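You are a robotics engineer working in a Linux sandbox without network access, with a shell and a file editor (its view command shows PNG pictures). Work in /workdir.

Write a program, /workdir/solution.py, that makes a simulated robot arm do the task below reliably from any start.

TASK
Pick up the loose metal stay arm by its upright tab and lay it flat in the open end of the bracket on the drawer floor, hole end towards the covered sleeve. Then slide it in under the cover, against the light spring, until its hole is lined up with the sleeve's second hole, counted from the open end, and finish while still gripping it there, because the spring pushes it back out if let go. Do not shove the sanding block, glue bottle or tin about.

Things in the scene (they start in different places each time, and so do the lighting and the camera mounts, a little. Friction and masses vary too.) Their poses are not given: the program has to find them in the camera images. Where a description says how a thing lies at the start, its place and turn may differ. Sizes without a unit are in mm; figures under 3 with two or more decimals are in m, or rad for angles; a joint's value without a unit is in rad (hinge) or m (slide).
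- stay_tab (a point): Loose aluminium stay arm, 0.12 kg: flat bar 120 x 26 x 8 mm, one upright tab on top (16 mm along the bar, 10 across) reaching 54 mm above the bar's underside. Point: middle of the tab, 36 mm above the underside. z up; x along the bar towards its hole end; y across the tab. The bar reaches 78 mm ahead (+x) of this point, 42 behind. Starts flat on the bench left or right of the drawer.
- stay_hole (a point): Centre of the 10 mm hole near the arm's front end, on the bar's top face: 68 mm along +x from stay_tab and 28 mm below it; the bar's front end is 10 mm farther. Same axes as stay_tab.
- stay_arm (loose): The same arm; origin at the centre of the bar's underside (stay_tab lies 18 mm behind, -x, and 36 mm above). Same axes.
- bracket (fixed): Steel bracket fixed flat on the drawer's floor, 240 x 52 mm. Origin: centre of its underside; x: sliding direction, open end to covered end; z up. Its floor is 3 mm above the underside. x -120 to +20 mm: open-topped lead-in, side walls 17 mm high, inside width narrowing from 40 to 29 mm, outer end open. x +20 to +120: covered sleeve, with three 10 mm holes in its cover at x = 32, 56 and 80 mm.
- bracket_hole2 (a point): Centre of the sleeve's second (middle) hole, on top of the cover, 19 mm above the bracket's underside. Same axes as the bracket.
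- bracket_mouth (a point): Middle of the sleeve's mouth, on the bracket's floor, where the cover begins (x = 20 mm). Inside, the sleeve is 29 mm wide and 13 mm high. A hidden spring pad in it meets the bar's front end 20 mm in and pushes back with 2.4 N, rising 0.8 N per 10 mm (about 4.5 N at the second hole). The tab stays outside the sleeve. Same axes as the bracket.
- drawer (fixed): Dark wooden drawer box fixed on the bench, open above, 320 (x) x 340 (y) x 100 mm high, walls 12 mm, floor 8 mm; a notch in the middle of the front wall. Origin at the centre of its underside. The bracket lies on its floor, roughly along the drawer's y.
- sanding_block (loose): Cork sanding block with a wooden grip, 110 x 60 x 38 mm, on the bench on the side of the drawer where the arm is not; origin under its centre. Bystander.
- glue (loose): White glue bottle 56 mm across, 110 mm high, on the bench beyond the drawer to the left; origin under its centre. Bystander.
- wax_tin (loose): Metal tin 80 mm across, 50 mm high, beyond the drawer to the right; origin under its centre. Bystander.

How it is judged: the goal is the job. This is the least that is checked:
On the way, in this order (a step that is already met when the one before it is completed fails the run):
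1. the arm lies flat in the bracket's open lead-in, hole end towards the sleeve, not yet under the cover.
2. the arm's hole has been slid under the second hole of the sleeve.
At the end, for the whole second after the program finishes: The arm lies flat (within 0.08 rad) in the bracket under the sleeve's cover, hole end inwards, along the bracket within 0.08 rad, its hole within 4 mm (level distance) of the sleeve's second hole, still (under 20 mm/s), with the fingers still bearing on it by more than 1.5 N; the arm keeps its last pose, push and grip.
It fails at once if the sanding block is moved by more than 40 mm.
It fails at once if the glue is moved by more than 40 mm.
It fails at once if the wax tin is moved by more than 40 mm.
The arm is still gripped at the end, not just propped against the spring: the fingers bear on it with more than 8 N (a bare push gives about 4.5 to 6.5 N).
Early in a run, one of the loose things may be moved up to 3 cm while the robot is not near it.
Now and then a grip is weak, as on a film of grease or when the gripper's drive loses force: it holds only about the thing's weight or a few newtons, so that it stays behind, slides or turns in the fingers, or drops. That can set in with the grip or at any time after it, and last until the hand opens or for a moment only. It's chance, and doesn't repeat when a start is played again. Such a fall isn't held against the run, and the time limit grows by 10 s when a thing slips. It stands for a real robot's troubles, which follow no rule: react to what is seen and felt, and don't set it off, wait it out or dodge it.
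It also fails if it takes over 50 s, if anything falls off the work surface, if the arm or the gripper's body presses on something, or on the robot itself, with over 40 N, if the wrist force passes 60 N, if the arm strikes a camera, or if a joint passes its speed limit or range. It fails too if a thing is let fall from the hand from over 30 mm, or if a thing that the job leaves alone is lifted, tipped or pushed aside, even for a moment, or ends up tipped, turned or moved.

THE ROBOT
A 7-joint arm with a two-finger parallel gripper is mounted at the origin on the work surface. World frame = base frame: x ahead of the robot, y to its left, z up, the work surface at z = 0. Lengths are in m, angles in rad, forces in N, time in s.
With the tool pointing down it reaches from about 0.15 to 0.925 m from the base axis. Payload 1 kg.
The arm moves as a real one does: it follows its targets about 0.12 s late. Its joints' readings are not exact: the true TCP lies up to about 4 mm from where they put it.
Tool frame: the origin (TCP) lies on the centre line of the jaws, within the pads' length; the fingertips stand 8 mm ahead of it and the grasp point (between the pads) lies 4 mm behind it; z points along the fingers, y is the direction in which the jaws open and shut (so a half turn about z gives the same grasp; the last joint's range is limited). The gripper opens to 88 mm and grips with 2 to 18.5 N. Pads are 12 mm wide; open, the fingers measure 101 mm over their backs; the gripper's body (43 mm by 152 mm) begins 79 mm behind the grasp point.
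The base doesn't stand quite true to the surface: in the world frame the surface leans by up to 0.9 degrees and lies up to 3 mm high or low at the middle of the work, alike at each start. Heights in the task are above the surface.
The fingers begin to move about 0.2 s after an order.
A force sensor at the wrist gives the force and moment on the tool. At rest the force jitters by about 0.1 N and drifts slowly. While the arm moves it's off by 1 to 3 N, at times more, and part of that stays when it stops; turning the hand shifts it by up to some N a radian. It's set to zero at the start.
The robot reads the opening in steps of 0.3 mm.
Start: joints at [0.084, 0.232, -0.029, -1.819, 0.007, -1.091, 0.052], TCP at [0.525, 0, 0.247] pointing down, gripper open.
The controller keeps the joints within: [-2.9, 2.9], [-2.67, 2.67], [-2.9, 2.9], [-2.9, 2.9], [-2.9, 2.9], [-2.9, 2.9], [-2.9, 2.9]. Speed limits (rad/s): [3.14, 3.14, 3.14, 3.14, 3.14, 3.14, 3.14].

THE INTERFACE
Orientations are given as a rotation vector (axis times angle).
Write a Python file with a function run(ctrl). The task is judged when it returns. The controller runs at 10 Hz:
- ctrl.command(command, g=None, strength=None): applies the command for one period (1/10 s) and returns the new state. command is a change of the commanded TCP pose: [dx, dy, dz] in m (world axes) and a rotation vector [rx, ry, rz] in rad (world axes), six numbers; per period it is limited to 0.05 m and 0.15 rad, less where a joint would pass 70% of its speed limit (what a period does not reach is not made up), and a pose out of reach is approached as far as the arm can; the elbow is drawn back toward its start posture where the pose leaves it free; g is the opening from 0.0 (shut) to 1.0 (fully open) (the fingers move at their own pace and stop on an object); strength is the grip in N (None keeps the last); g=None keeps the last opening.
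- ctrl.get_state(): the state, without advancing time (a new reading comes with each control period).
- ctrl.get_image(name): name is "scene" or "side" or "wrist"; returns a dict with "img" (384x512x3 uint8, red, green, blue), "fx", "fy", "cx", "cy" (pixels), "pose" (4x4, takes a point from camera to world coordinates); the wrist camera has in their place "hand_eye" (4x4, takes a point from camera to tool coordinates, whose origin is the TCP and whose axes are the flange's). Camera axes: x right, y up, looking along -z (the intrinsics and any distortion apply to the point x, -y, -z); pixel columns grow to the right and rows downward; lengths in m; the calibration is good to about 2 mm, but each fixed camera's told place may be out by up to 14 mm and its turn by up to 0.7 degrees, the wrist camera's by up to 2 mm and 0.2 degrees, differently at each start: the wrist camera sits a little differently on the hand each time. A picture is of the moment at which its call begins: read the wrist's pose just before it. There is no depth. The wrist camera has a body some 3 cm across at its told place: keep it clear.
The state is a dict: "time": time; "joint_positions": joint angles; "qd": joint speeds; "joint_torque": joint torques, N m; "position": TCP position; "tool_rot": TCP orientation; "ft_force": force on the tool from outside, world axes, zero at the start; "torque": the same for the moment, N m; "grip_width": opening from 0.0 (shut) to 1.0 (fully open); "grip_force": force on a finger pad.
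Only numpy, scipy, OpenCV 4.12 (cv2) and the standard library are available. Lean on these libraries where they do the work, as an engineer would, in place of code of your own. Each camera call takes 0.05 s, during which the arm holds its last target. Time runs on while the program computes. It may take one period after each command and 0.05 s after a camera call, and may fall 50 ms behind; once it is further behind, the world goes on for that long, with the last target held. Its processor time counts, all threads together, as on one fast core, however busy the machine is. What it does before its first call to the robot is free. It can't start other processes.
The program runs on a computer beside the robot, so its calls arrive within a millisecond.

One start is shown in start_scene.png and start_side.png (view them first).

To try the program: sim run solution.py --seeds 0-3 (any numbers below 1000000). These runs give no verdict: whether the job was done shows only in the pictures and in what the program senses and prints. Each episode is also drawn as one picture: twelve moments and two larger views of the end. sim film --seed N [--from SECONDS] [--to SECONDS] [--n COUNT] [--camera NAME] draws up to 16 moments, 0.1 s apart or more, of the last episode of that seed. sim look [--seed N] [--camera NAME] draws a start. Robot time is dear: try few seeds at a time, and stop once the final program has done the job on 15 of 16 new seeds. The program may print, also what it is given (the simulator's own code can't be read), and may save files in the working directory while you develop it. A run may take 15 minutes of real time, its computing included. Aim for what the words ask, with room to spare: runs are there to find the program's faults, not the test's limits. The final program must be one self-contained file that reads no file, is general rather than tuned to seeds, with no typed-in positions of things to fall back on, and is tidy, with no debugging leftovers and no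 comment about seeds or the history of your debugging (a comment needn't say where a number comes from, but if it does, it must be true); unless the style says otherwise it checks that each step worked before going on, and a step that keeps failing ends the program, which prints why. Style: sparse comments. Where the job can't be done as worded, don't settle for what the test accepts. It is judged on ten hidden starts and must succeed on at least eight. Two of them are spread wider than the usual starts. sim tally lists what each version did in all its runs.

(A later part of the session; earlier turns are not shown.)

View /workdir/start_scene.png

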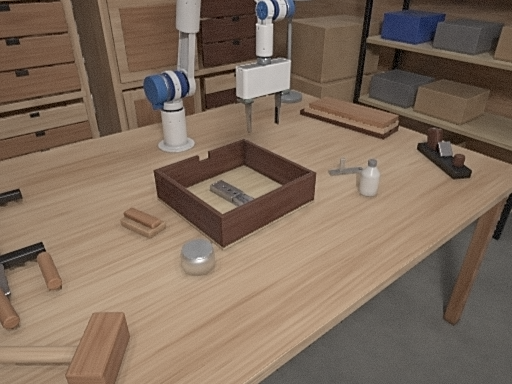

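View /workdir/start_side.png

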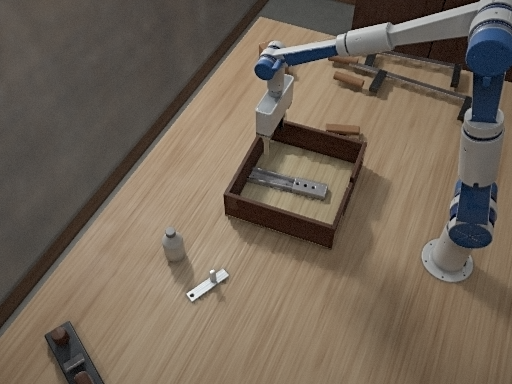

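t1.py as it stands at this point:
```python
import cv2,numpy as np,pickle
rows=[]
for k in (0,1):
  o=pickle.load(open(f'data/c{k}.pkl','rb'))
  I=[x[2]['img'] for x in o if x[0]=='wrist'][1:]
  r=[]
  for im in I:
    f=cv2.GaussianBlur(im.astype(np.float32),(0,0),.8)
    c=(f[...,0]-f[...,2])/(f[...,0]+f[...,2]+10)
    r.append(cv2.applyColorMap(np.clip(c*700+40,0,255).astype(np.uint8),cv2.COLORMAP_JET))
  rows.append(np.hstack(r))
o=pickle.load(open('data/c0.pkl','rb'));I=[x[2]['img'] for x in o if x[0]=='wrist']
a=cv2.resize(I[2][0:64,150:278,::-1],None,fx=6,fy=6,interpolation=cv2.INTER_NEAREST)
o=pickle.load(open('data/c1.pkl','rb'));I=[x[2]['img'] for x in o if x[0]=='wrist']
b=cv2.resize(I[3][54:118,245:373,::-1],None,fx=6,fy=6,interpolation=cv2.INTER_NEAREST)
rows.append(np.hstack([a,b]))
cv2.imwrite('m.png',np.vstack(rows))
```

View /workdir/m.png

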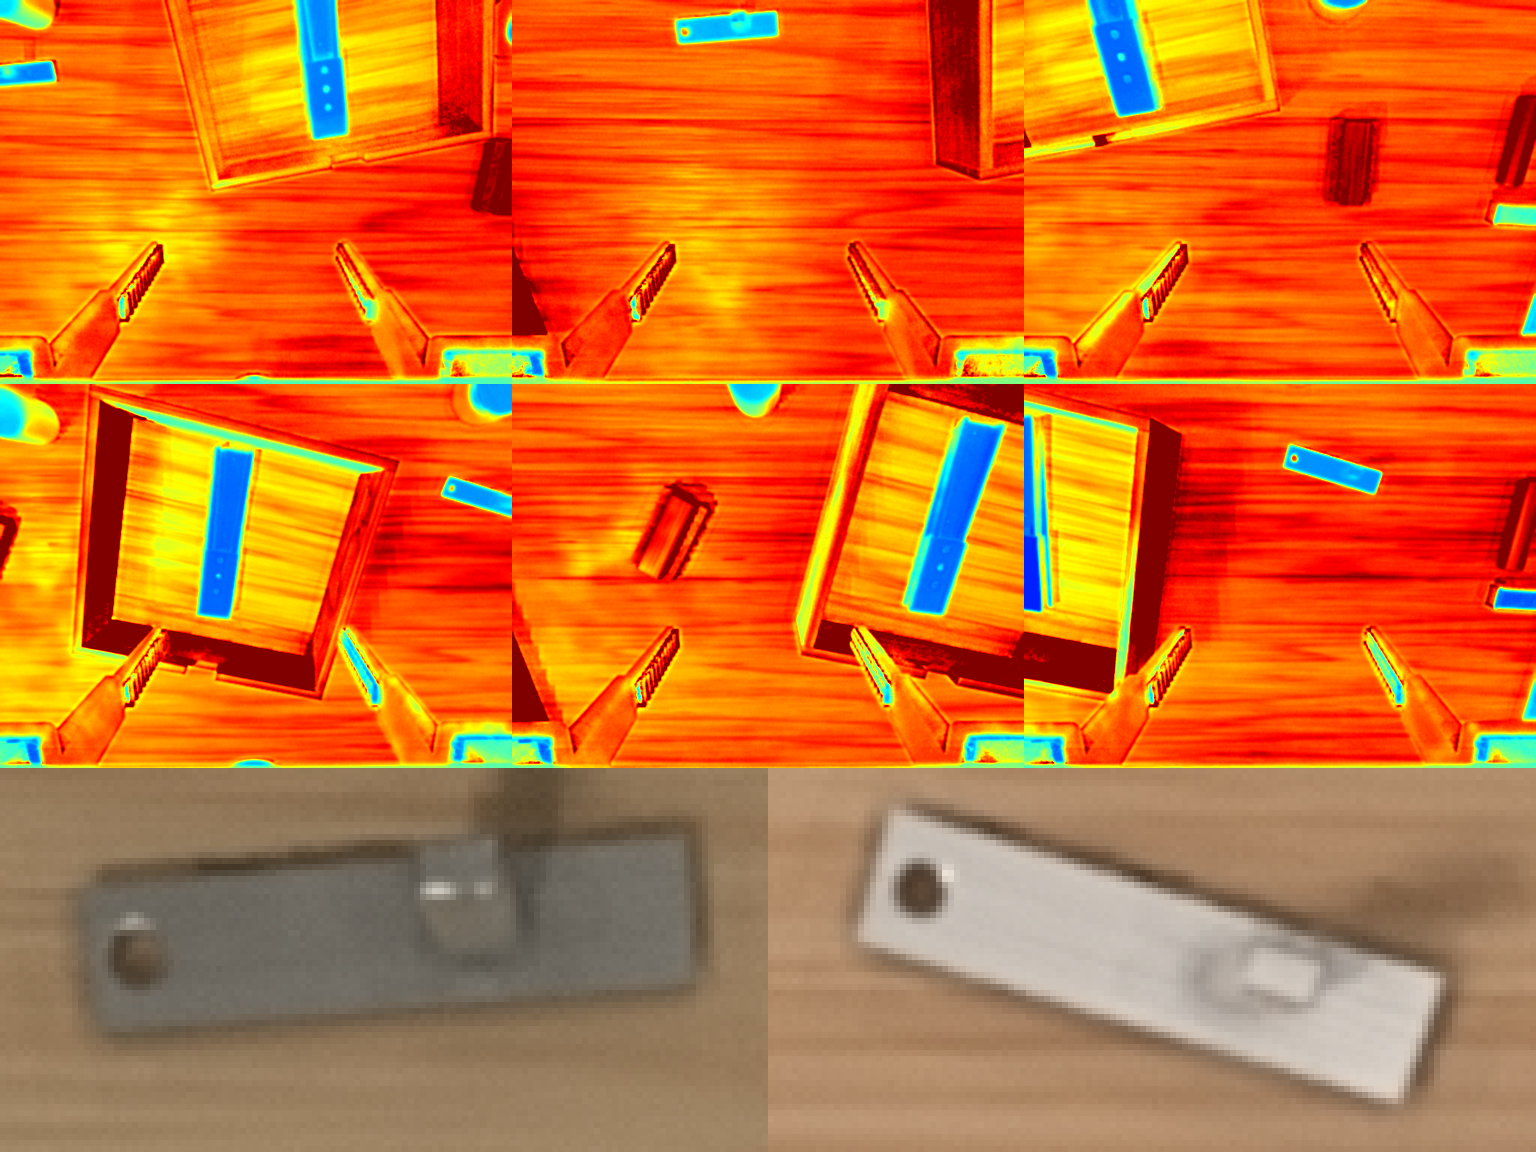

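```bash
cd /workdir; cat > proto.py <<'E'
import numpy as np, pickle, time, os, cv2, itertools
from scipy.spatial.transform import Rotation as R
DOWN=R.from_rotvec([np.pi,0,0])
class View:
    def __init__(s,st,im):
        s.img=im['img']; s.f=np.array([im['fx'],im['fy']]); s.c=np.array([im['cx'],im['cy']])
        T=np.eye(4);T[:3,:3]=R.from_rotvec(st['tool_rot']).as_matrix();T[:3,3]=st['position']
        s.tool=T; s.T=T@im['hand_eye']@np.diag([1,-1,-1,1])
        f=cv2.GaussianBlur(s.img.astype(np.float32),(0,0),.8)
        s.ch=(f[...,0]-f[...,2])/(f[...,0]+f[...,2]+10); s.gray=f.mean(2)
        s.mask=(s.ch<np.median(s.ch)*.5).astype(np.uint8)
    def back(s,uv,z):
        uv=np.atleast_2d(uv); d=np.c_[(uv-s.c)/s.f,np.ones(len(uv))]@s.T[:3,:3].T
        return s.T[:3,3]+d*((z-s.T[2,3])/d[:,2])[:,None]
    def proj(s,P):
        q=(np.atleast_2d(P)-s.T[:3,3])@s.T[:3,:3]; return q[:,:2]/q[:,2:]*s.f+s.c
def blobs(v,z):
    for c in cv2.findContours(v.mask,cv2.RETR_EXTERNAL,cv2.CHAIN_APPROX_NONE)[0]:
        if len(c)<40: continue
        P=v.back(c[:,0].astype(float),z)[:,:2]
        (x,y),(a,b),t=cv2.minAreaRect((P*1000).astype(np.float32)); t=np.radians(t)
        if a<b:a,b,t=b,a,t+np.pi/2
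        yield np.array([x,y])/1000,a,b,t
def stay(v):
    for c,a,b,t in blobs(v,.008):
        if 108<a<132 and 20<b<50:
            u=np.array([np.cos(t),np.sin(t)])
            g=[cv2.getRectSubPix(v.ch,(3,3),tuple(v.proj([*(c+k*.05*u),.008])[0])).mean() for k in(1,-1)]
            if g[1]>g[0]: t+=np.pi;u=-u
            print('stay',c,a,b,t,g); return c-.018*u,t
def bracket(v):
    for c,a,b,t in blobs(v,.022):
        if 200<a<260 and 35<b<70:
            u=np.array([np.cos(t),np.sin(t)])
            if u[0]>0:t+=np.pi
            print('br',c,a,b,t); return c,t
def run(ctrl):
    out=[];log=[]
    s=ctrl.get_state()
    cmd=[np.array(s['position']),R.from_rotvec(s['tool_rot'])]
    def snap(tag):
        s=ctrl.get_state(); im=ctrl.get_image('wrist'); out.append((tag,s,im)); return View(s,im)
    def step(d,**k):
        s=ctrl.command(d,**k); log.append((s,cmd[0].copy())); return s
    def go(p,yaw,v=.03,w=4,**k):
        p=np.array(p); r=R.from_euler('z',yaw)*DOWN
        d=p-cmd[0]; ww=(r*cmd[1].inv()).as_rotvec()
        n=int(max(np.linalg.norm(d)/v,np.linalg.norm(ww)/.1))+2
        for i in range(n): cmd[0]=cmd[0]+d/n; s=step(list(d/n)+list(ww/n),**k)
        cmd[:]=[p,r]
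        for i in range(w): s=step([0]*6)
        print(round(s['time'],2),np.round(s['position']-p,4),np.round(s['joint_positions'],2),np.round(s['ft_force'],2),round(s['grip_width']*88,1),round(s['grip_force'],1))
        return s
    wrap=lambda a:(a+np.pi)%(2*np.pi)-np.pi
    try:
        snap('start')
        go([.58,0,.47],0); v=snap('high'); b=bracket(v); st=stay(v)
        h=wrap(st[1]-np.pi/2)
        go([*st[0],.15],h,g=.55); st=stay(snap('hover')); h=wrap(st[1]-np.pi/2)
        go([*st[0],.075],h); st=stay(snap('low')) or st; h=wrap(st[1]-np.pi/2)
        go([*st[0],.032],h,v=.012); snap('open')
        go([*st[0],.032],h,g=0,strength=18,w=8); snap('shut')
        go([*st[0],.052],h,v=.01); snap('lift')
        go([*st[0],.165],h); snap('up')
        u=np.array([np.cos(b[1]),np.sin(b[1])]); h=wrap(b[1]-np.pi/2)
        go([*(b[0]-.075*u),.165],h); b=bracket(snap('over')) or b
        go([*(b[0]-.075*u),.075],h); snap('over2')
        s=go([*(b[0]-.075*u),.052],h,v=.01); snap('over3'); f0=s['ft_force'][2]
        z=.052
        while z>.035:
            z-=.001; cmd[0][2]=z; s=step([0,0,-.001,0,0,0]); print(round(z,4),np.round(s['ft_force'],2))
            if s['ft_force'][2]-f0>3: break
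        go([*(b[0]-.075*u),z+.002],h); snap('laid')
        for x in (-.055,-.035,-.012):
            go([*(b[0]+x*u),z+.002],h,v=.004); snap('slide')
    finally:
        pickle.dump((out,log),open('data/p%d.pkl'%int(out[0][2]['img'].sum()%100000),'wb'))
E
sim run proto.py --seeds 2-3; ls data
```

```text
seed 2: stopped at 13.43 s: the arm or the gripper's body pressed on something with over 40 N (arm upper2 on drawer_c3) (13.43 s)
  peaks (forces smoothed over 0.04 s; joint_speed as a share of its limit): {'wrist_N': 4.09, 'joint_speed': 0.7}
  printed:
    1.35 [-0.0003 -0.     -0.0001] [ 0.04  0.23  0.02 -1.31 -0.   -1.6   0.06] [-0.11 -0.03 -0.1 ] 88.1 0.0
    br [0.56461877 0.07930759] 241.86068725585938 51.16285705566406 2.8167776812352434
    stay [ 0.3787168  -0.40066583] 117.1527099609375 25.028676986694336 1.5700150884891217 [np.float32(0.10126675), np.float32(0.049589176)]
    3.8 [0.0011 0.0005 0.0004] [-0.66  0.42 -0.16 -1.81  0.08 -0.92 -0.85] [0.08 0.11 0.35] 48.6 0.0
    stay [ 0.1801532  -0.59693005] 123.30520629882812 31.187105178833008 4.796221413272047 [np.float32(0.07502652), np.float32(0.1550992)]
    7.45 [ 0.0013 -0.0006  0.0009] [-0.93  0.66 -0.41 -1.71  0.33 -0.85  1.57] [-0.57  0.21 -0.02] 48.6 0.0
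    8.4 [ 0.0002  0.0001 -0.0001] [-1.02  0.68 -0.28 -1.75  0.25 -0.75  1.63] [-0.44  0.24  0.02] 48.6 0.0
    9.45 [ 0.0004 -0.0001  0.0007] [-1.08  0.65 -0.19 -1.76  0.17 -0.74  1.7 ] [-0.59  0.22 -0.23] 0.3 0.0
    10.2 [ 0.0008 -0.0008  0.0011] [-1.11  0.62 -0.15 -1.76  0.12 -0.77  1.74] [-0.61  0.02  0.02] 0.3 0.0
    11.15 [ 0.0005 -0.0001  0.0002] [-1.13  0.47 -0.12 -1.7   0.06 -0.98  1.79] [-0.5   0.12 -0.25] 0.3 0.0
seed 3: ran (19.25 s)
  peaks (forces smoothed over 0.04 s; joint_speed as a share of its limit): {'wrist_N': 38.43, 'joint_speed': 0.21}
  printed:
    1.35 [-0.0003 -0.     -0.0001] [ 0.04  0.23  0.02 -1.31 -0.   -1.6   0.06] [-0.1  -0.05 -0.13] 88.1 0.0
    br [0.51249103 0.08921213] 244.72552490234375 50.270851135253906 3.074161281630932
    stay [ 0.51063275 -0.37378424] 114.69712829589844 28.73015594482422 1.6207705446502334 [np.float32(0.09596402), np.float32(0.06196509)]
    3.7 [0.0007 0.0006 0.0002] [-0.55  0.54 -0.07 -1.62  0.04 -0.99 -0.69] [-0.17  0.   -0.33] 48.6 0.0
    stay [ 0.53613324 -0.38687979] 120.45852661132812 27.125394821166992 1.6910035620758577 [np.float32(0.2922336), np.float32(0.035482153)]
    4.55 [ 0.0004 -0.0002  0.0001] [-0.59  0.66 -0.02 -1.59  0.02 -0.89 -0.73] [-0.25  0.07 -0.04] 48.6 0.0
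    stay [ 0.53022125 -0.3875817 ] 120.76300811767578 38.329078674316406 1.6906426954257734 [np.float32(0.049093723), np.float32(0.038919125)]
    5.5 [ 0.0005 -0.0001  0.0005] [-0.6   0.7  -0.   -1.63  0.   -0.81 -0.73] [-0.14 -0.04 -0.29] 48.6 0.0
    6.55 [0.0003 0.     0.0006] [-0.61  0.7   0.01 -1.63 -0.01 -0.81 -0.72] [-0.02  0.05 -1.57] 15.6 18.0
    7.3 [ 0.0004 -0.0001  0.0009] [-0.61  0.67  0.01 -1.62 -0.01 -0.84 -0.72] [-0.02 -0.08 -1.6 ] 15.6 18.0
    8.25 [ 0.0005 -0.0001  0.001 ] [-0.62  0.54  0.02 -1.55 -0.01 -1.04 -0.71] [-0.06 -0.01 -1.65] 15.6 18.0
    10.5 [ 0.     -0.0006  0.0009] [-0.03  0.4   0.28 -1.79 -0.13 -0.97 -1.19] [-0.73 -0.09 -1.16] 15.6 18.0
    11.45 [-0.0003 -0.0002  0.0007] [ 0.05  0.52  0.18 -1.85 -0.13 -0.79 -1.2 ] [-0.65  0.13 -1.57] 15.6 18.0
    12.3 [ 0.003  -0.0031  0.0051] [ 0.09  0.55  0.13 -1.84 -0.1  -0.75 -1.22] [-3.54 -2.72 14.7 ] 15.6 18.0
    0.051 [-3.94 -3.07 16.  ]
    0.05 [-3.73 -3.84 16.4 ]
    0.049 [-3.65 -4.75 16.01]
    0.048 [-3.62 -5.85 16.02]
    0.047 [-3.7  -6.47 15.82]
    0.046 [-3.12 -6.89 16.2 ]
    0.045 [-3.24 -7.8  15.79]
    0.044 [-2.98 -8.57 15.58]
    0.043 [-3.04 -9.22 15.22]
    0.042 [-2.74 -9.87 15.35]
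    0.041 [ -2.53 -10.28  14.5 ]
    0.04 [ -2.49 -10.65  13.91]
    0.039 [ -1.86 -11.07  13.52]
    0.038 [ -2.08 -11.81  13.66]
    0.037 [ -1.87 -12.1   12.75]
    0.036 [ -1.59 -12.05  12.4 ]
    0.035 [ -1.74 -12.07  12.84]
    14.65 [ 0.0033 -0.0153  0.0041] [ 0.14  0.58  0.04 -1.84 -0.05 -0.72 -1.27] [ -0.6  -12.25   9.4 ] 15.6 18.1
    15.7 [ 0.0081 -0.0142  0.0054] [ 0.17  0.56  0.02 -1.88 -0.03 -0.69 -1.28] [  2.87 -12.22  11.86] 15.6 18.1
    16.75 [ 0.0247 -0.009   0.0113] [ 0.19  0.54  0.   -1.9  -0.02 -0.65 -1.28] [21.74 -9.24  6.36] 16.0 18.0
    17.9 [ 0.0407 -0.008   0.0195] [ 0.21  0.51 -0.01 -1.94 -0.01 -0.62 -1.28] [ 34.04 -10.04  13.82] 23.9 17.9
seed 2 drawn, picture: /workdir/pics/film_4_2.png
seed 3 drawn, picture: /workdir/pics/film_4_3.png
2 run
c0.pkl
c1.pkl
p48182.pkl
p79296.pkl
```

```bash
cd /workdir; cat > mont.py <<'E'
import cv2,numpy as np,pickle,sys
o=pickle.load(open(sys.argv[1],'rb'))[0]
a=int(sys.argv[2]) if len(sys.argv)>2 else 0
I=[]
for t,s,im in o[a:a+12]:
    i=np.ascontiguousarray(im['img'][...,::-1]); cv2.putText(i,'%s %.1f'%(t,s['time']),(5,20),0,.6,(0,255,0),2); I.append(i)
while len(I)%3: I.append(I[0]*0)
cv2.imwrite(sys.argv[3] if len(sys.argv)>3 else 'm.png',np.vstack([np.hstack(I[k:k+3]) for k in range(0,len(I),3)]))
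E
python3 mont.py data/p48182.pkl 1 m0.png;python3 mont.py data/p79296.pkl 1 m1.png
```

View /workdir/m0.png

View /workdir/m1.png

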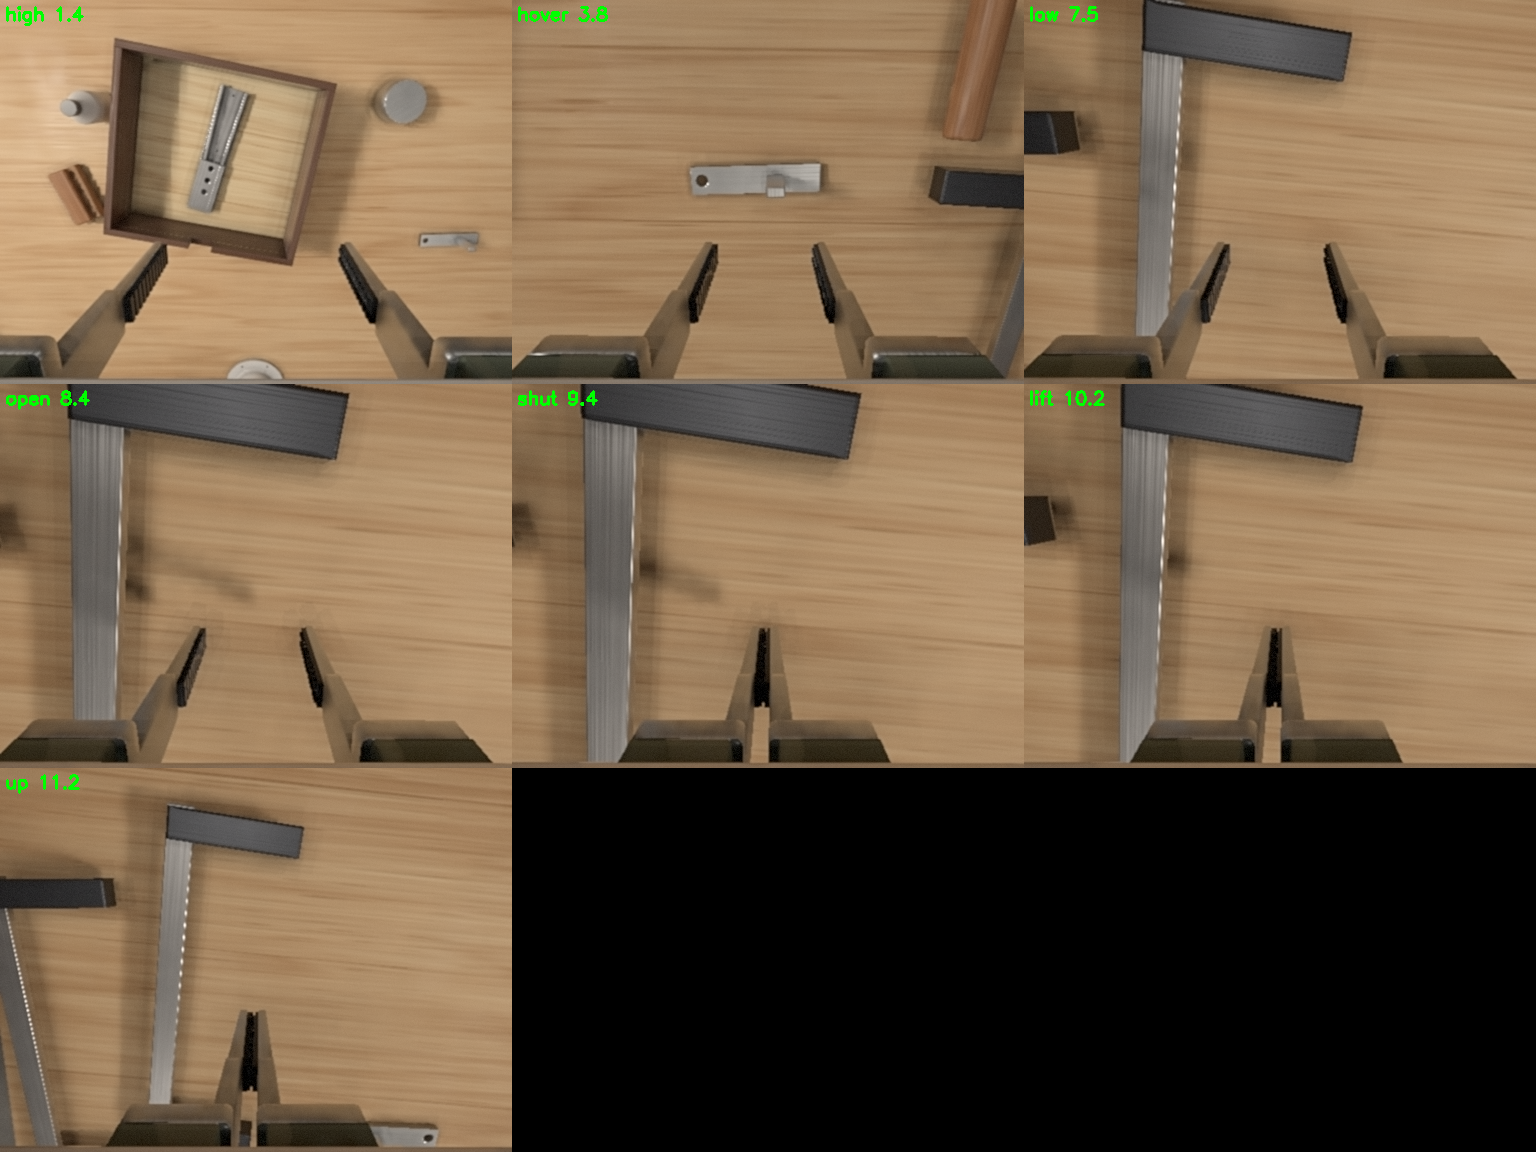

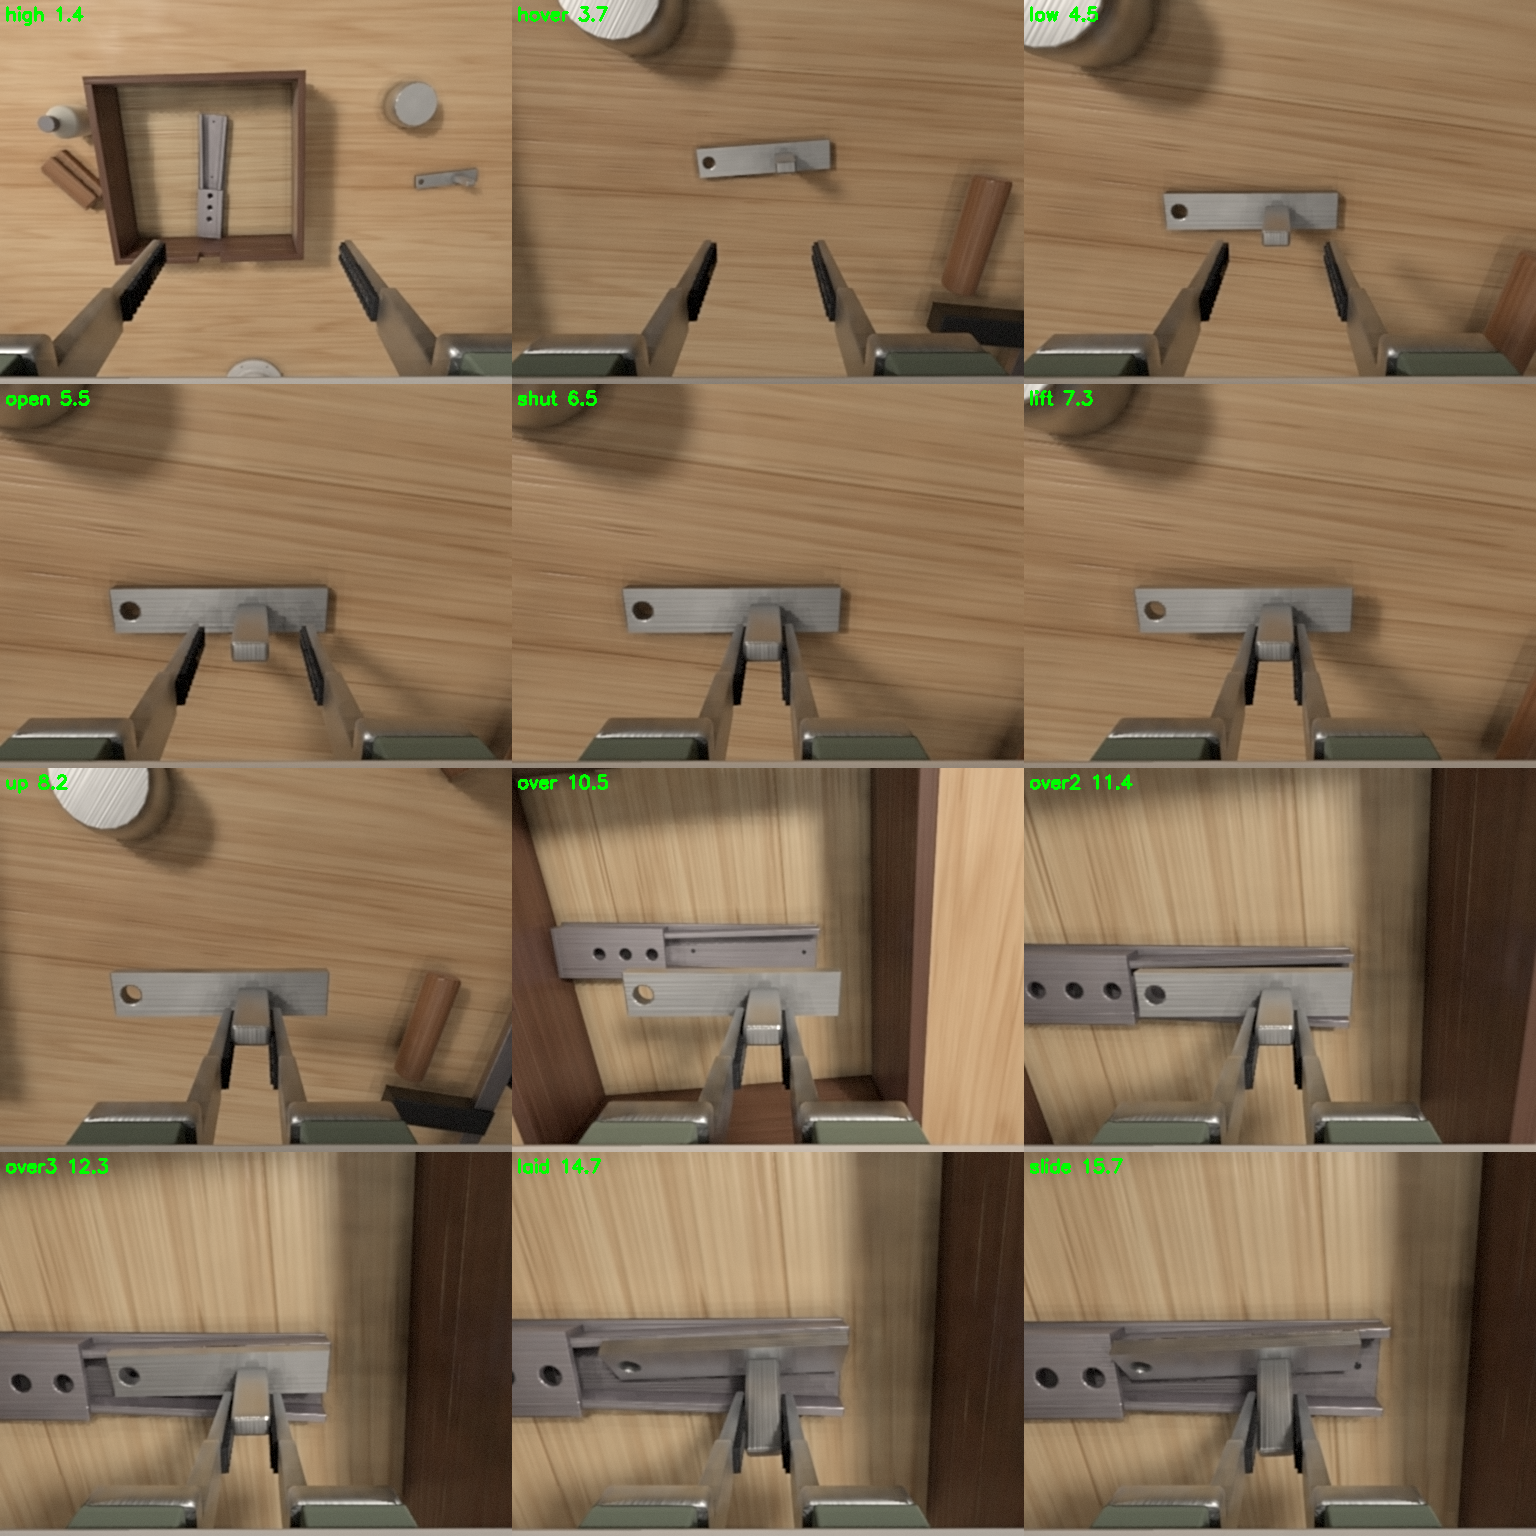

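```bash
cd /workdir; cat > t1.py <<'E'
import cv2,numpy as np,pickle
o={t:(s,im) for t,s,im in pickle.load(open('data/p79296.pkl','rb'))[0]}
z=lambda t,x,y:cv2.resize(o[t][1]['img'][y:y+110,x:x+350,::-1],None,fx=4.4,fy=4.4,interpolation=cv2.INTER_CUBIC)
cv2.imwrite('m.png',np.vstack([z('over',20,145),z('over2',0,170),z('shut',50,185)]))
E
python3 t1.py
```

View /workdir/m.png

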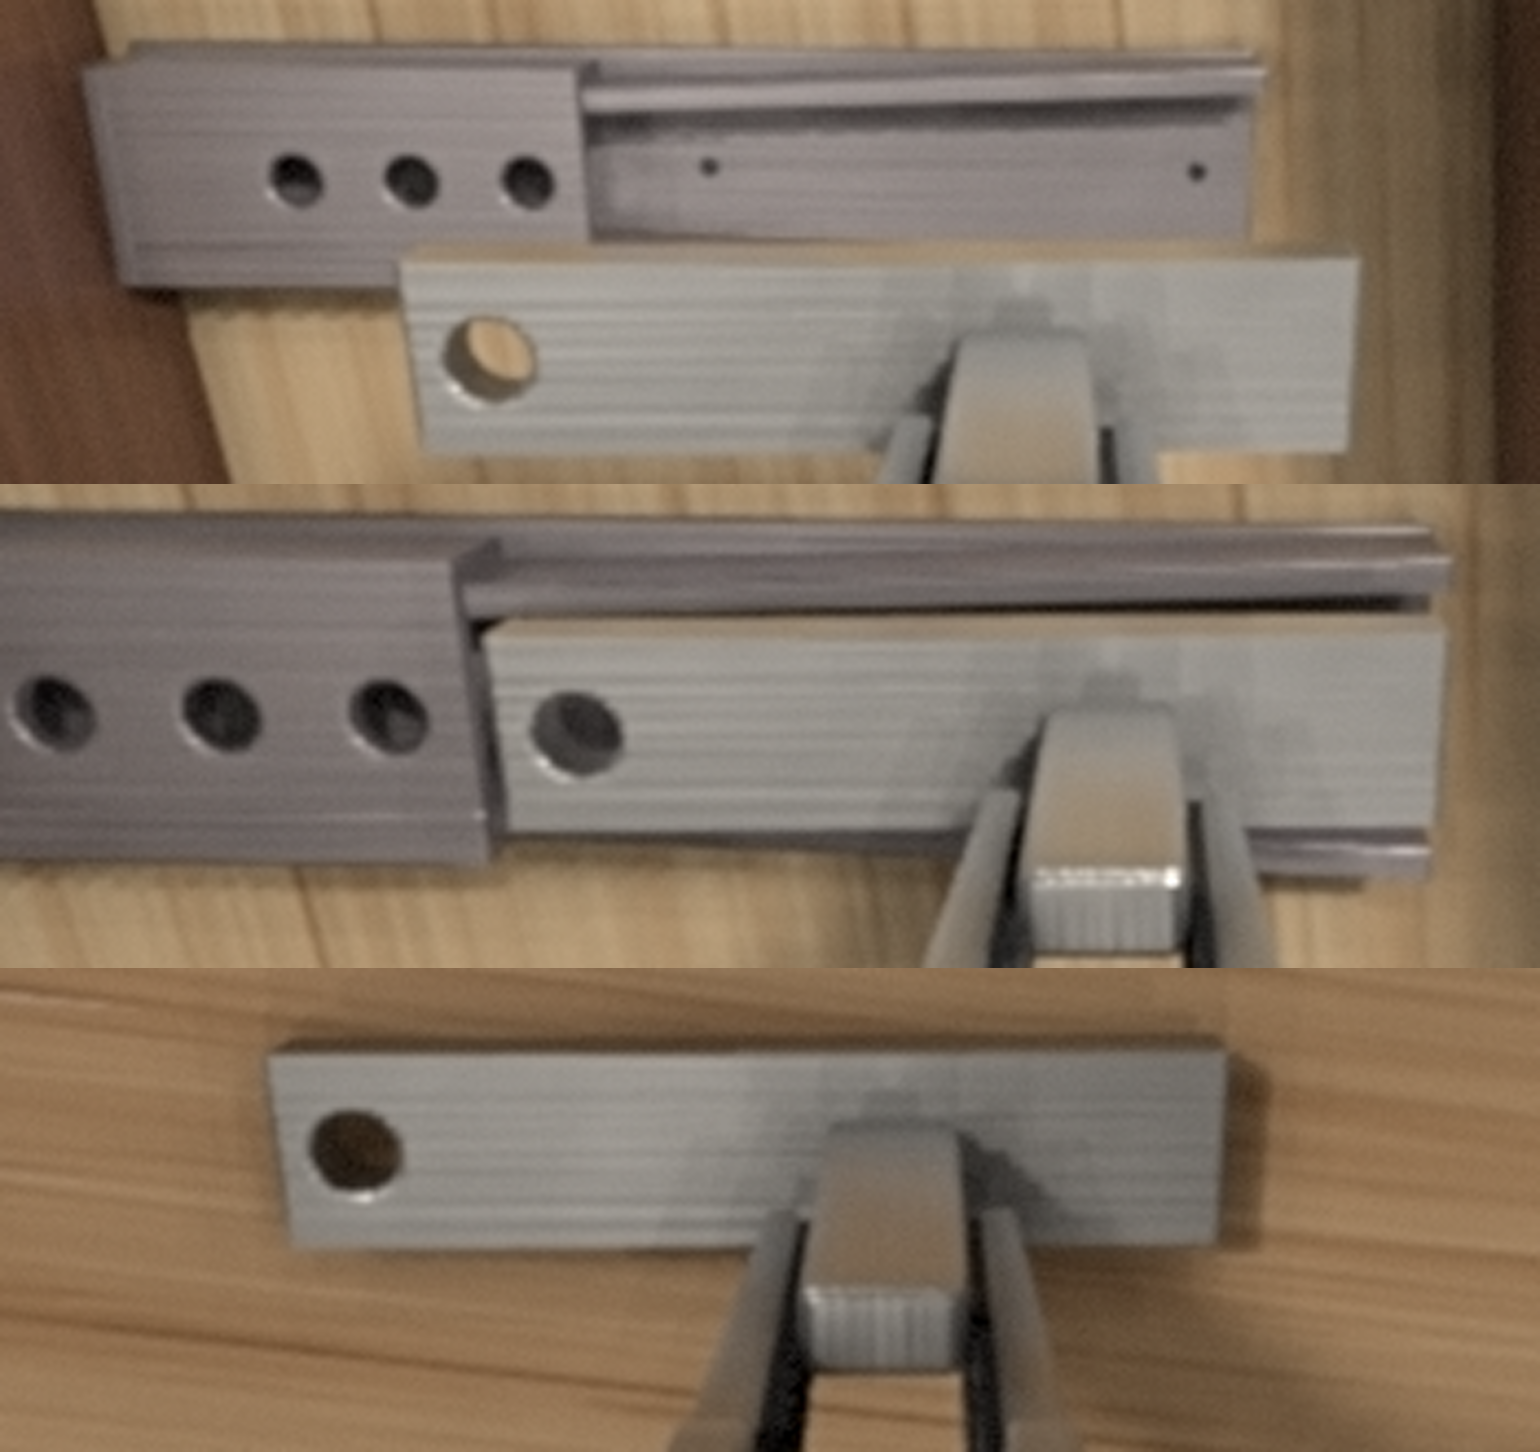

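```bash
cd /workdir; cat > vis.py <<'E'
"""Pick up the stay arm by its tab, lay it in the bracket and slide it to the second hole.

The jaws close on the tab's front and back faces. The wrist camera then sees the bar from
the side, together with the sleeve, and the push against the spring needs no friction.
"""
import itertools

import cv2
import numpy as np
from scipy.optimize import least_squares
from scipy.spatial.transform import Rotation

# Stay arm, in its own frame
BAR_HALF_LENGTH, BAR_HALF_WIDTH, BAR_TOP = 0.060, 0.013, 0.008
TAB_X, TAB_LENGTH, TAB_TOP = -0.018, 0.016, 0.054
STAY_HOLE = np.array([0.050, 0.0, BAR_TOP])
HOLE_RADIUS = 0.005

# Bracket, in its own frame
BRACKET_FLOOR, COVER_TOP, COVER_HALF_WIDTH = 0.003, 0.019, 0.0225
MOUTH_X, END_X = 0.020, 0.120
SLEEVE_HOLES_X = (0.032, 0.056, 0.080)
DRAWER_FLOOR = 0.008


def wrap(angle):
    return (angle + np.pi) % (2 * np.pi) - np.pi


def pose(position, rotvec=(0, 0, 0)):
    T = np.eye(4)
    T[:3, :3] = cv2.Rodrigues(np.array(rotvec, float))[0]
    T[:3, 3] = position
    return T


def apply(T, points):
    return np.asarray(points) @ T[:3, :3].T + T[:3, 3]


def heading(T):
    return np.arctan2(T[1, 0], T[0, 0])


def tilt(T):
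    return np.arccos(np.clip(T[2, 2], -1, 1))


# Edge models: one row per sample, holding its point and the edge's direction there.

def line(start, end, count):
    along = np.subtract(end, start)
    points = start + np.outer((np.arange(count) + 0.5) / count, along)
    return np.c_[points, np.tile(along / np.linalg.norm(along), (count, 1))]


def rim(centre, count=16):
    a = np.linspace(0, 2 * np.pi, count, endpoint=False)
    c, s = np.cos(a), np.sin(a)
    return np.c_[centre + HOLE_RADIUS * np.c_[c, s, 0 * a], -s, c, 0 * a]


def stay_edges():
    x, y, z = BAR_HALF_LENGTH, BAR_HALF_WIDTH, BAR_TOP
    parts = [rim(STAY_HOLE)]
    for s in (1, -1):
        parts += [line((0, s * y, z), (x, s * y, z), 12),
                  line((-x, s * y, z), (-0.036, s * y, z), 6),
                  line((s * x, -0.011, z), (s * x, 0.011, z), 10),
                  line((TAB_X - 0.006, s * 0.005, TAB_TOP), (TAB_X + 0.006, s * 0.005, TAB_TOP), 4)]
    return np.vstack(parts)


def bracket_edges():
    y, z = COVER_HALF_WIDTH, COVER_TOP
    parts = [rim((x, 0, z)) for x in SLEEVE_HOLES_X]
    parts += [line((MOUTH_X, s * y, z), (END_X, s * y, z), 16) for s in (1, -1)]
    parts += [line((x, -y, z), (x, y, z), 8) for x in (MOUTH_X, END_X)]
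    return np.vstack(parts)


STAY_EDGES, BRACKET_EDGES = stay_edges(), bracket_edges()
BAR_FACE = np.array([(x, y, BAR_TOP) for x in (-0.052, -0.042, 0.004, 0.016, 0.028, 0.038)
                     for y in (-0.007, 0, 0.007)])


class View:
    """A wrist picture, with the camera's pose at the moment it was taken."""

    def __init__(self, state, shot):
        self.tool = pose(state["position"], state["tool_rot"])
        self.camera = self.tool @ shot["hand_eye"] @ np.diag([1.0, -1, -1, 1])
        self.to_camera = np.linalg.inv(self.camera)
        self.focal = np.array([shot["fx"], shot["fy"]])
        self.centre = np.array([shot["cx"], shot["cy"]])
        r, g, b = cv2.split(cv2.GaussianBlur(shot["img"].astype(np.float32), (0, 0), 0.7))
        grey = (r + g + b) / 3
        self.colour = cv2.merge([grey, 2 * (r - b)]) / float(np.median(grey[::4, ::4]))
        # Wood fills most of the picture and is much redder than metal.
        redness = (r - b) / (r + b + 10)
        wood = max(float(np.median(redness[::4, ::4])), 0.1)
        self.metal = np.clip((0.8 - redness / wood) / 0.35, 0, 1)

    def project(self, points):
        q = apply(self.to_camera, points)
        return q[..., :2] / q[..., 2:] * self.focal + self.centre

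    def on_level(self, pixels, z):
        rays = np.c_[(pixels - self.centre) / self.focal, np.ones(len(pixels))] @ self.camera[:3, :3].T
        return self.camera[:3, 3] + rays * ((z - self.camera[2, 3]) / rays[:, 2:])

    @staticmethod
    def sample(image, pixels):
        grid = pixels.reshape(-1, pixels.shape[-2], 2).astype(np.float32)
        values = cv2.remap(image, grid, None, cv2.INTER_LINEAR, borderMode=cv2.BORDER_REPLICATE)
        return values.reshape(pixels.shape[:-1] + image.shape[2:])

    def metal_share(self, points):
        return self.sample(self.metal, self.project(points)).mean(axis=-1)

    def holes(self, z, count=12):
        """Spots of a hole's size that differ from an even ring of metal round them."""
        radius = HOLE_RADIUS * self.focal[0] / (self.camera[2, 3] - z)
        span = np.arange(-int(2 * radius), int(2 * radius) + 1)
        r = np.hypot(*np.meshgrid(span, span)) / radius
        disc, ring = (k / k.sum() for k in (1.0 * (r < 0.75), 1.0 * (abs(r - 1.6) < 0.25)))
        around = cv2.filter2D(self.colour, -1, ring)
        spread = (cv2.filter2D(self.colour ** 2, -1, ring) - around ** 2).sum(axis=2)
        contrast = ((cv2.filter2D(self.colour, -1, disc) - around) ** 2).sum(axis=2)
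        score = np.sqrt(contrast / (spread + 0.01)) * cv2.filter2D(self.metal, -1, ring) ** 2
        rows, cols = np.nonzero((score == cv2.dilate(score, np.ones(r.shape, np.uint8))) & (score > 0.5))
        best = np.argsort(-score[rows, cols])[:count]
        return self.on_level(np.c_[cols, rows][best], z)

    def edges_near(self, model, T, reach):
        """For each model sample: the picture's edge within reach pixels, its normal and strength."""
        pixels = self.project(apply(T, model[:, :3]))
        along = self.project(apply(T, model[:, :3] + 1e-3 * model[:, 3:])) - pixels
        normals = along[:, ::-1] * (1, -1) / np.linalg.norm(along, axis=1, keepdims=True)
        steps = np.arange(-reach - 1, reach + 1.01, 0.5)
        profile = self.sample(self.colour, pixels[:, None] + steps[:, None] * normals[:, None])
        slope = np.linalg.norm(profile[:, 2:] - profile[:, :-2], axis=2)
        left, middle, right = slope[:, :-2], slope[:, 1:-1], slope[:, 2:]
        steps = steps[2:-2]
        peaks = middle * (middle >= left) * (middle > right)
        pick = np.arange(len(model)), np.argmax(peaks * np.exp(-(steps / reach) ** 2), axis=1)
        bend = np.maximum(2 * middle[pick] - left[pick] - right[pick], 1e-6)
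        offset = steps[pick[1]] + np.clip(0.25 * (right[pick] - left[pick]) / bend, -0.25, 0.25)
        inside = np.all((pixels > 2) & (pixels < np.array(self.metal.shape[::-1]) - 3), axis=1)
        return pixels + offset[:, None] * normals, normals, inside * np.clip(peaks[pick] / 0.06, 0, 1)

    def support(self, model, T, reach=1.0):
        return self.edges_near(model, T, reach)[2].mean()

    def fit(self, model, start, freedom, reaches=(5, 3, 1.5)):
        """Pose that lays the model on the picture's edges; freedom is the start's error per axis."""
        def moved(u):
            return start @ pose(u[:3] * freedom[:3], u[3:] * freedom[3:])

        def misfit(u, targets, normals, weights, scale):
            gap = ((self.project(apply(moved(u), model[:, :3])) - targets) * normals).sum(axis=1) / scale
            return np.r_[weights * gap / np.sqrt(1 + 0.25 * gap ** 2), u]

        u = np.zeros(6)
        for reach in reaches:
            found = self.edges_near(model, moved(u), reach)
            u = least_squares(misfit, u, args=(*found, 0.4 * reach), method="lm", xtol=1e-3, ftol=1e-3).x
        return moved(u), self.support(model, moved(u))


BRACKET_FREEDOM = np.array([0.01, 0.01, 0.004, 0.004, 0.004, 0.1])
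RESTING_FREEDOM = np.array([0.01, 0.01, 0.008, 0.02, 0.02, 0.1])
HELD_FREEDOM = np.array([0.002, 0.004, 0.006, 0.06, 0.01, 0.02])


def find_bracket(view):
    holes = view.holes(DRAWER_FLOOR + COVER_TOP)
    pitch = SLEEVE_HOLES_X[1] - SLEEVE_HOLES_X[0]
    lead_in = np.array([(x, 0, BRACKET_FLOOR) for x in np.linspace(-0.08, 0, 9)])
    for first, third in itertools.permutations(holes, 2):
        middle, along = (first + third) / 2, third - first
        if abs(np.linalg.norm(along) - 2 * pitch) > 0.006:
            continue
        if np.linalg.norm(holes - middle, axis=1).min() > 0.004:
            continue
        T = pose(middle, (0, 0, np.arctan2(along[1], along[0]))) @ pose((-SLEEVE_HOLES_X[1], 0, -COVER_TOP))
        if view.metal_share(apply(T, lead_in)) > 0.7:
            T, support = view.fit(BRACKET_EDGES, T, BRACKET_FREEDOM, (3, 2, 1.5))
            if support > 0.6:
                return T
    return None


def find_stay(view, bracket):
    """Try every heading about each hole that isn't one of the sleeve's."""
    sleeve = apply(bracket, [(x, 0, COVER_TOP) for x in SLEEVE_HOLES_X])
    turns = np.array([pose((0, 0, 0), (0, 0, a)) @ pose(-STAY_HOLE) for a in np.radians(range(0, 360, 4))])
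    faces = np.array([apply(T, BAR_FACE) for T in turns])
    guesses = []
    for hole in view.holes(BAR_TOP + DRAWER_FLOOR / 2):
        pixel = view.project(hole)
        if np.linalg.norm(view.project(sleeve) - pixel, axis=1).min() < 6:
            continue
        for turn in turns[view.metal_share(hole + faces) > 0.7]:
            T = pose(hole) @ turn
            guesses.append((view.support(STAY_EDGES, T, 2.0), T))
    guesses.sort(key=lambda guess: -guess[0])
    fits = [view.fit(STAY_EDGES, T, RESTING_FREEDOM, (4, 2.5, 1.5)) for _, T in guesses[:4]]
    T, support = max(fits, key=lambda fit: fit[1], default=(None, 0))
    return T,support
E
cat > t2.py <<'E'
from vis import *
import pickle,glob,time
np.set_printoptions(precision=4,suppress=True)
def desc(T): return 'None' if T is None else '%s yaw %.3f tilt %.3f'%(np.round(T[:3,3]*1000,1),heading(T),tilt(T))
for f in sorted(glob.glob('data/[cp]*.pkl')):
    o=pickle.load(open(f,'rb'))
    if 'data/p' in f:o=o[0]
    B=None;print(f)
    for t,s,im in o:
        if 'hand_eye' not in im: continue
        t0=time.process_time();v=View(s,im);b=find_bracket(v);t1=time.process_time()
        if b is not None:B=b
        S,sup=find_stay(v,B);t2=time.process_time()
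        print(t,'B',desc(b),'%.2f'%(v.support(BRACKET_EDGES,b) if b is not None else 0),'| S',desc(S),'%.2f'%sup,'  t %.2f %.2f'%(t1-t0,t2-t1), '' if S is None else np.round((np.linalg.inv(v.tool)@S)[:3,3]*1000,1))
E
OMP_NUM_THREADS=1 python3 t2.py
```

```text
data/c0.pkl
wrist B [627.9 -84.2  13.2] yaw -2.983 tilt 0.003 0.99 | S [ 566.3 -110.     5.7] yaw 0.171 tilt 0.034 0.59   t 0.07 0.11 [ 42.  110.1 240. ]
wrist B [627.5 -84.7  13.2] yaw -2.986 tilt 0.002 1.00 | S [ 568.1 -110.9   -0.8] yaw 0.164 tilt 0.064 0.63   t 0.06 0.10 [ 88.  110.9 331.5]
wrist B None 0.00 | S [609.7 328.2   6.6] yaw 1.645 tilt 0.009 0.98   t 0.06 0.08 [159.  -48.9 274.4]
wrist B [631.  -89.1  16. ] yaw -2.979 tilt 0.005 0.99 | S [ 573.7 -100.9    7.1] yaw 0.159 tilt 0.009 0.52   t 0.06 0.11 [ 122.6 -178.9  273.7]
data/c1.pkl
wrist B [485.2  47.2  13.8] yaw 2.982 tilt 0.003 1.00 | S [410.5  58.    1.4] yaw -0.120 tilt 0.018 0.71   t 0.08 0.13 [-113.7  -57.9  244.5]
wrist B [484.5  47.9  13.1] yaw 2.989 tilt 0.001 0.98 | S [420.1  70.2   8.9] yaw -0.164 tilt 0.023 0.67   t 0.08 0.14 [-60.  -70.3 321.8]
wrist B [479.5  48.2  10.2] yaw 2.988 tilt 0.004 0.96 | S [413.7  58.4   1.7] yaw -0.148 tilt 0.040 0.65   t 0.08 0.15 [-36.6 221.1 279.3]
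wrist B None 0.00 | S [ 545.8 -345.1    4.3] yaw 1.300 tilt 0.034 1.00   t 0.07 0.17 [ 94.3  65.3 276.5]
data/p48182.pkl
start B [566.7  76.3  13.7] yaw 2.810 tilt 0.001 0.85 | S [592.8  67.8  -0.2] yaw 2.504 tilt 0.006 0.52   t 0.09 0.14 [ 68.6 -67.7 245.9]
high B [566.4  78.1  13.9] yaw 2.815 tilt 0.001 0.99 | S [ 382.7 -397.3    6.8] yaw 1.624 tilt 0.013 0.95   t 0.02 0.10 [-197.   397.2  463.2]
hover B None 0.00 | S [ 384.7 -407.4    0.1] yaw 1.597 tilt 0.030 0.95   t 0.08 0.15 [  4.7 -10.7 150.3]
low B None 0.00 | S [ 128.3 -665.3  -12.7] yaw 3.081 tilt 0.038 0.54   t 0.08 0.13 [ 58.7 -80.9  88.7]
open B None 0.00 | S [ 129.7 -663.4    0.4] yaw 3.077 tilt 0.006 0.48   t 0.08 0.13 [ 56.  -80.1  31.6]
shut B None 0.00 | S [ 128.7 -663.2    0.4] yaw 3.078 tilt 0.003 0.49   t 0.07 0.12 [ 57.1 -79.6  32.4]
lift B None 0.00 | S [ 129.9 -663.    -2.5] yaw 3.075 tilt 0.012 0.51   t 0.08 0.13 [ 56.3 -78.6  55.7]
up B None 0.00 | S [  74.5 -605.3    2. ] yaw -1.662 tilt 0.011 0.72   t 0.07 0.13 [106.2 -17.5 163.4]
data/p79296.pkl
start B [515.8  87.9  13.5] yaw 3.074 tilt 0.003 0.94 | S [447.7 109.    7.4] yaw -0.112 tilt 0.040 0.61   t 0.08 0.17 [ -76.5 -108.9  238.5]
high B [514.7  89.4  13. ] yaw 3.063 tilt 0.001 1.00 | S [ 511.9 -371.     5.8] yaw 1.708 tilt 0.009 0.93   t 0.02 0.10 [-67.9 370.9 464.2]
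hover B None 0.00 | S [ 536.5 -387.1    1.6] yaw 1.693 tilt 0.025 0.96   t 0.08 0.22 [ 24.3  -2.7 148.6]
low B None 0.00 | S [ 536.6 -387.     1.2] yaw 1.696 tilt 0.003 0.94   t 0.08 0.18 [  0.  -18.1  73.9]
open B None 0.00 | S [ 537.3 -388.5    2.8] yaw 1.689 tilt 0.017 0.74   t 0.06 0.13 [  6.4 -16.5  29.7]
shut B None 0.00 | S [ 536.4 -387.7    1.3] yaw 1.694 tilt 0.006 0.88   t 0.06 0.13 [  5.8 -17.2  31.2]
lift B None 0.00 | S [ 526.1 -375.    -6.2] yaw 1.694 tilt 0.008 0.62   t 0.06 0.13 [ -3.1 -31.2  59.1]
up B None 0.00 | S [ 467.  -390.4    0.7] yaw -2.115 tilt 0.008 0.49   t 0.06 0.14 [-63.9 -23.  165.2]
over B [515.7  89.7  13.2] yaw 3.078 tilt 0.003 0.82 | S [576.8  96.4   1.9] yaw -0.072 tilt 0.007 0.60   t 0.06 0.13 [ 12.  -11.5 164. ]
over2 B [543.4  87.3  17.6] yaw 3.049 tilt 0.001 0.64 | S [537.   83.8   4.9] yaw -0.060 tilt 0.017 0.54   t 0.07 0.13 [ -3.6 -49.9  70.8]
over3 B None 0.00 | S [568.4  87.7  17.2] yaw 3.098 tilt 0.011 0.69   t 0.06 0.13 [  5.1 -22.6  39.7]
laid B None 0.00 | S [540.4  88.3   0.6] yaw 3.027 tilt 0.006 0.57   t 0.06 0.14 [ 15.7 -51.9  39.9]
slide B None 0.00 | S [574.5  92.5  12.3] yaw -0.007 tilt 0.029 0.55   t 0.06 0.13 [21.3 -3.1 29.9]
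slide B None 0.00 | S [577.2  28.   -0.5] yaw 1.997 tilt 0.008 0.52   t 0.06 0.13 [-49.4   6.6  49.1]
slide B None 0.00 | S [546.4  74.    2.4] yaw -0.689 tilt 0.016 0.46   t 0.07 0.14 [ -8.4 -22.6  52.4]
```

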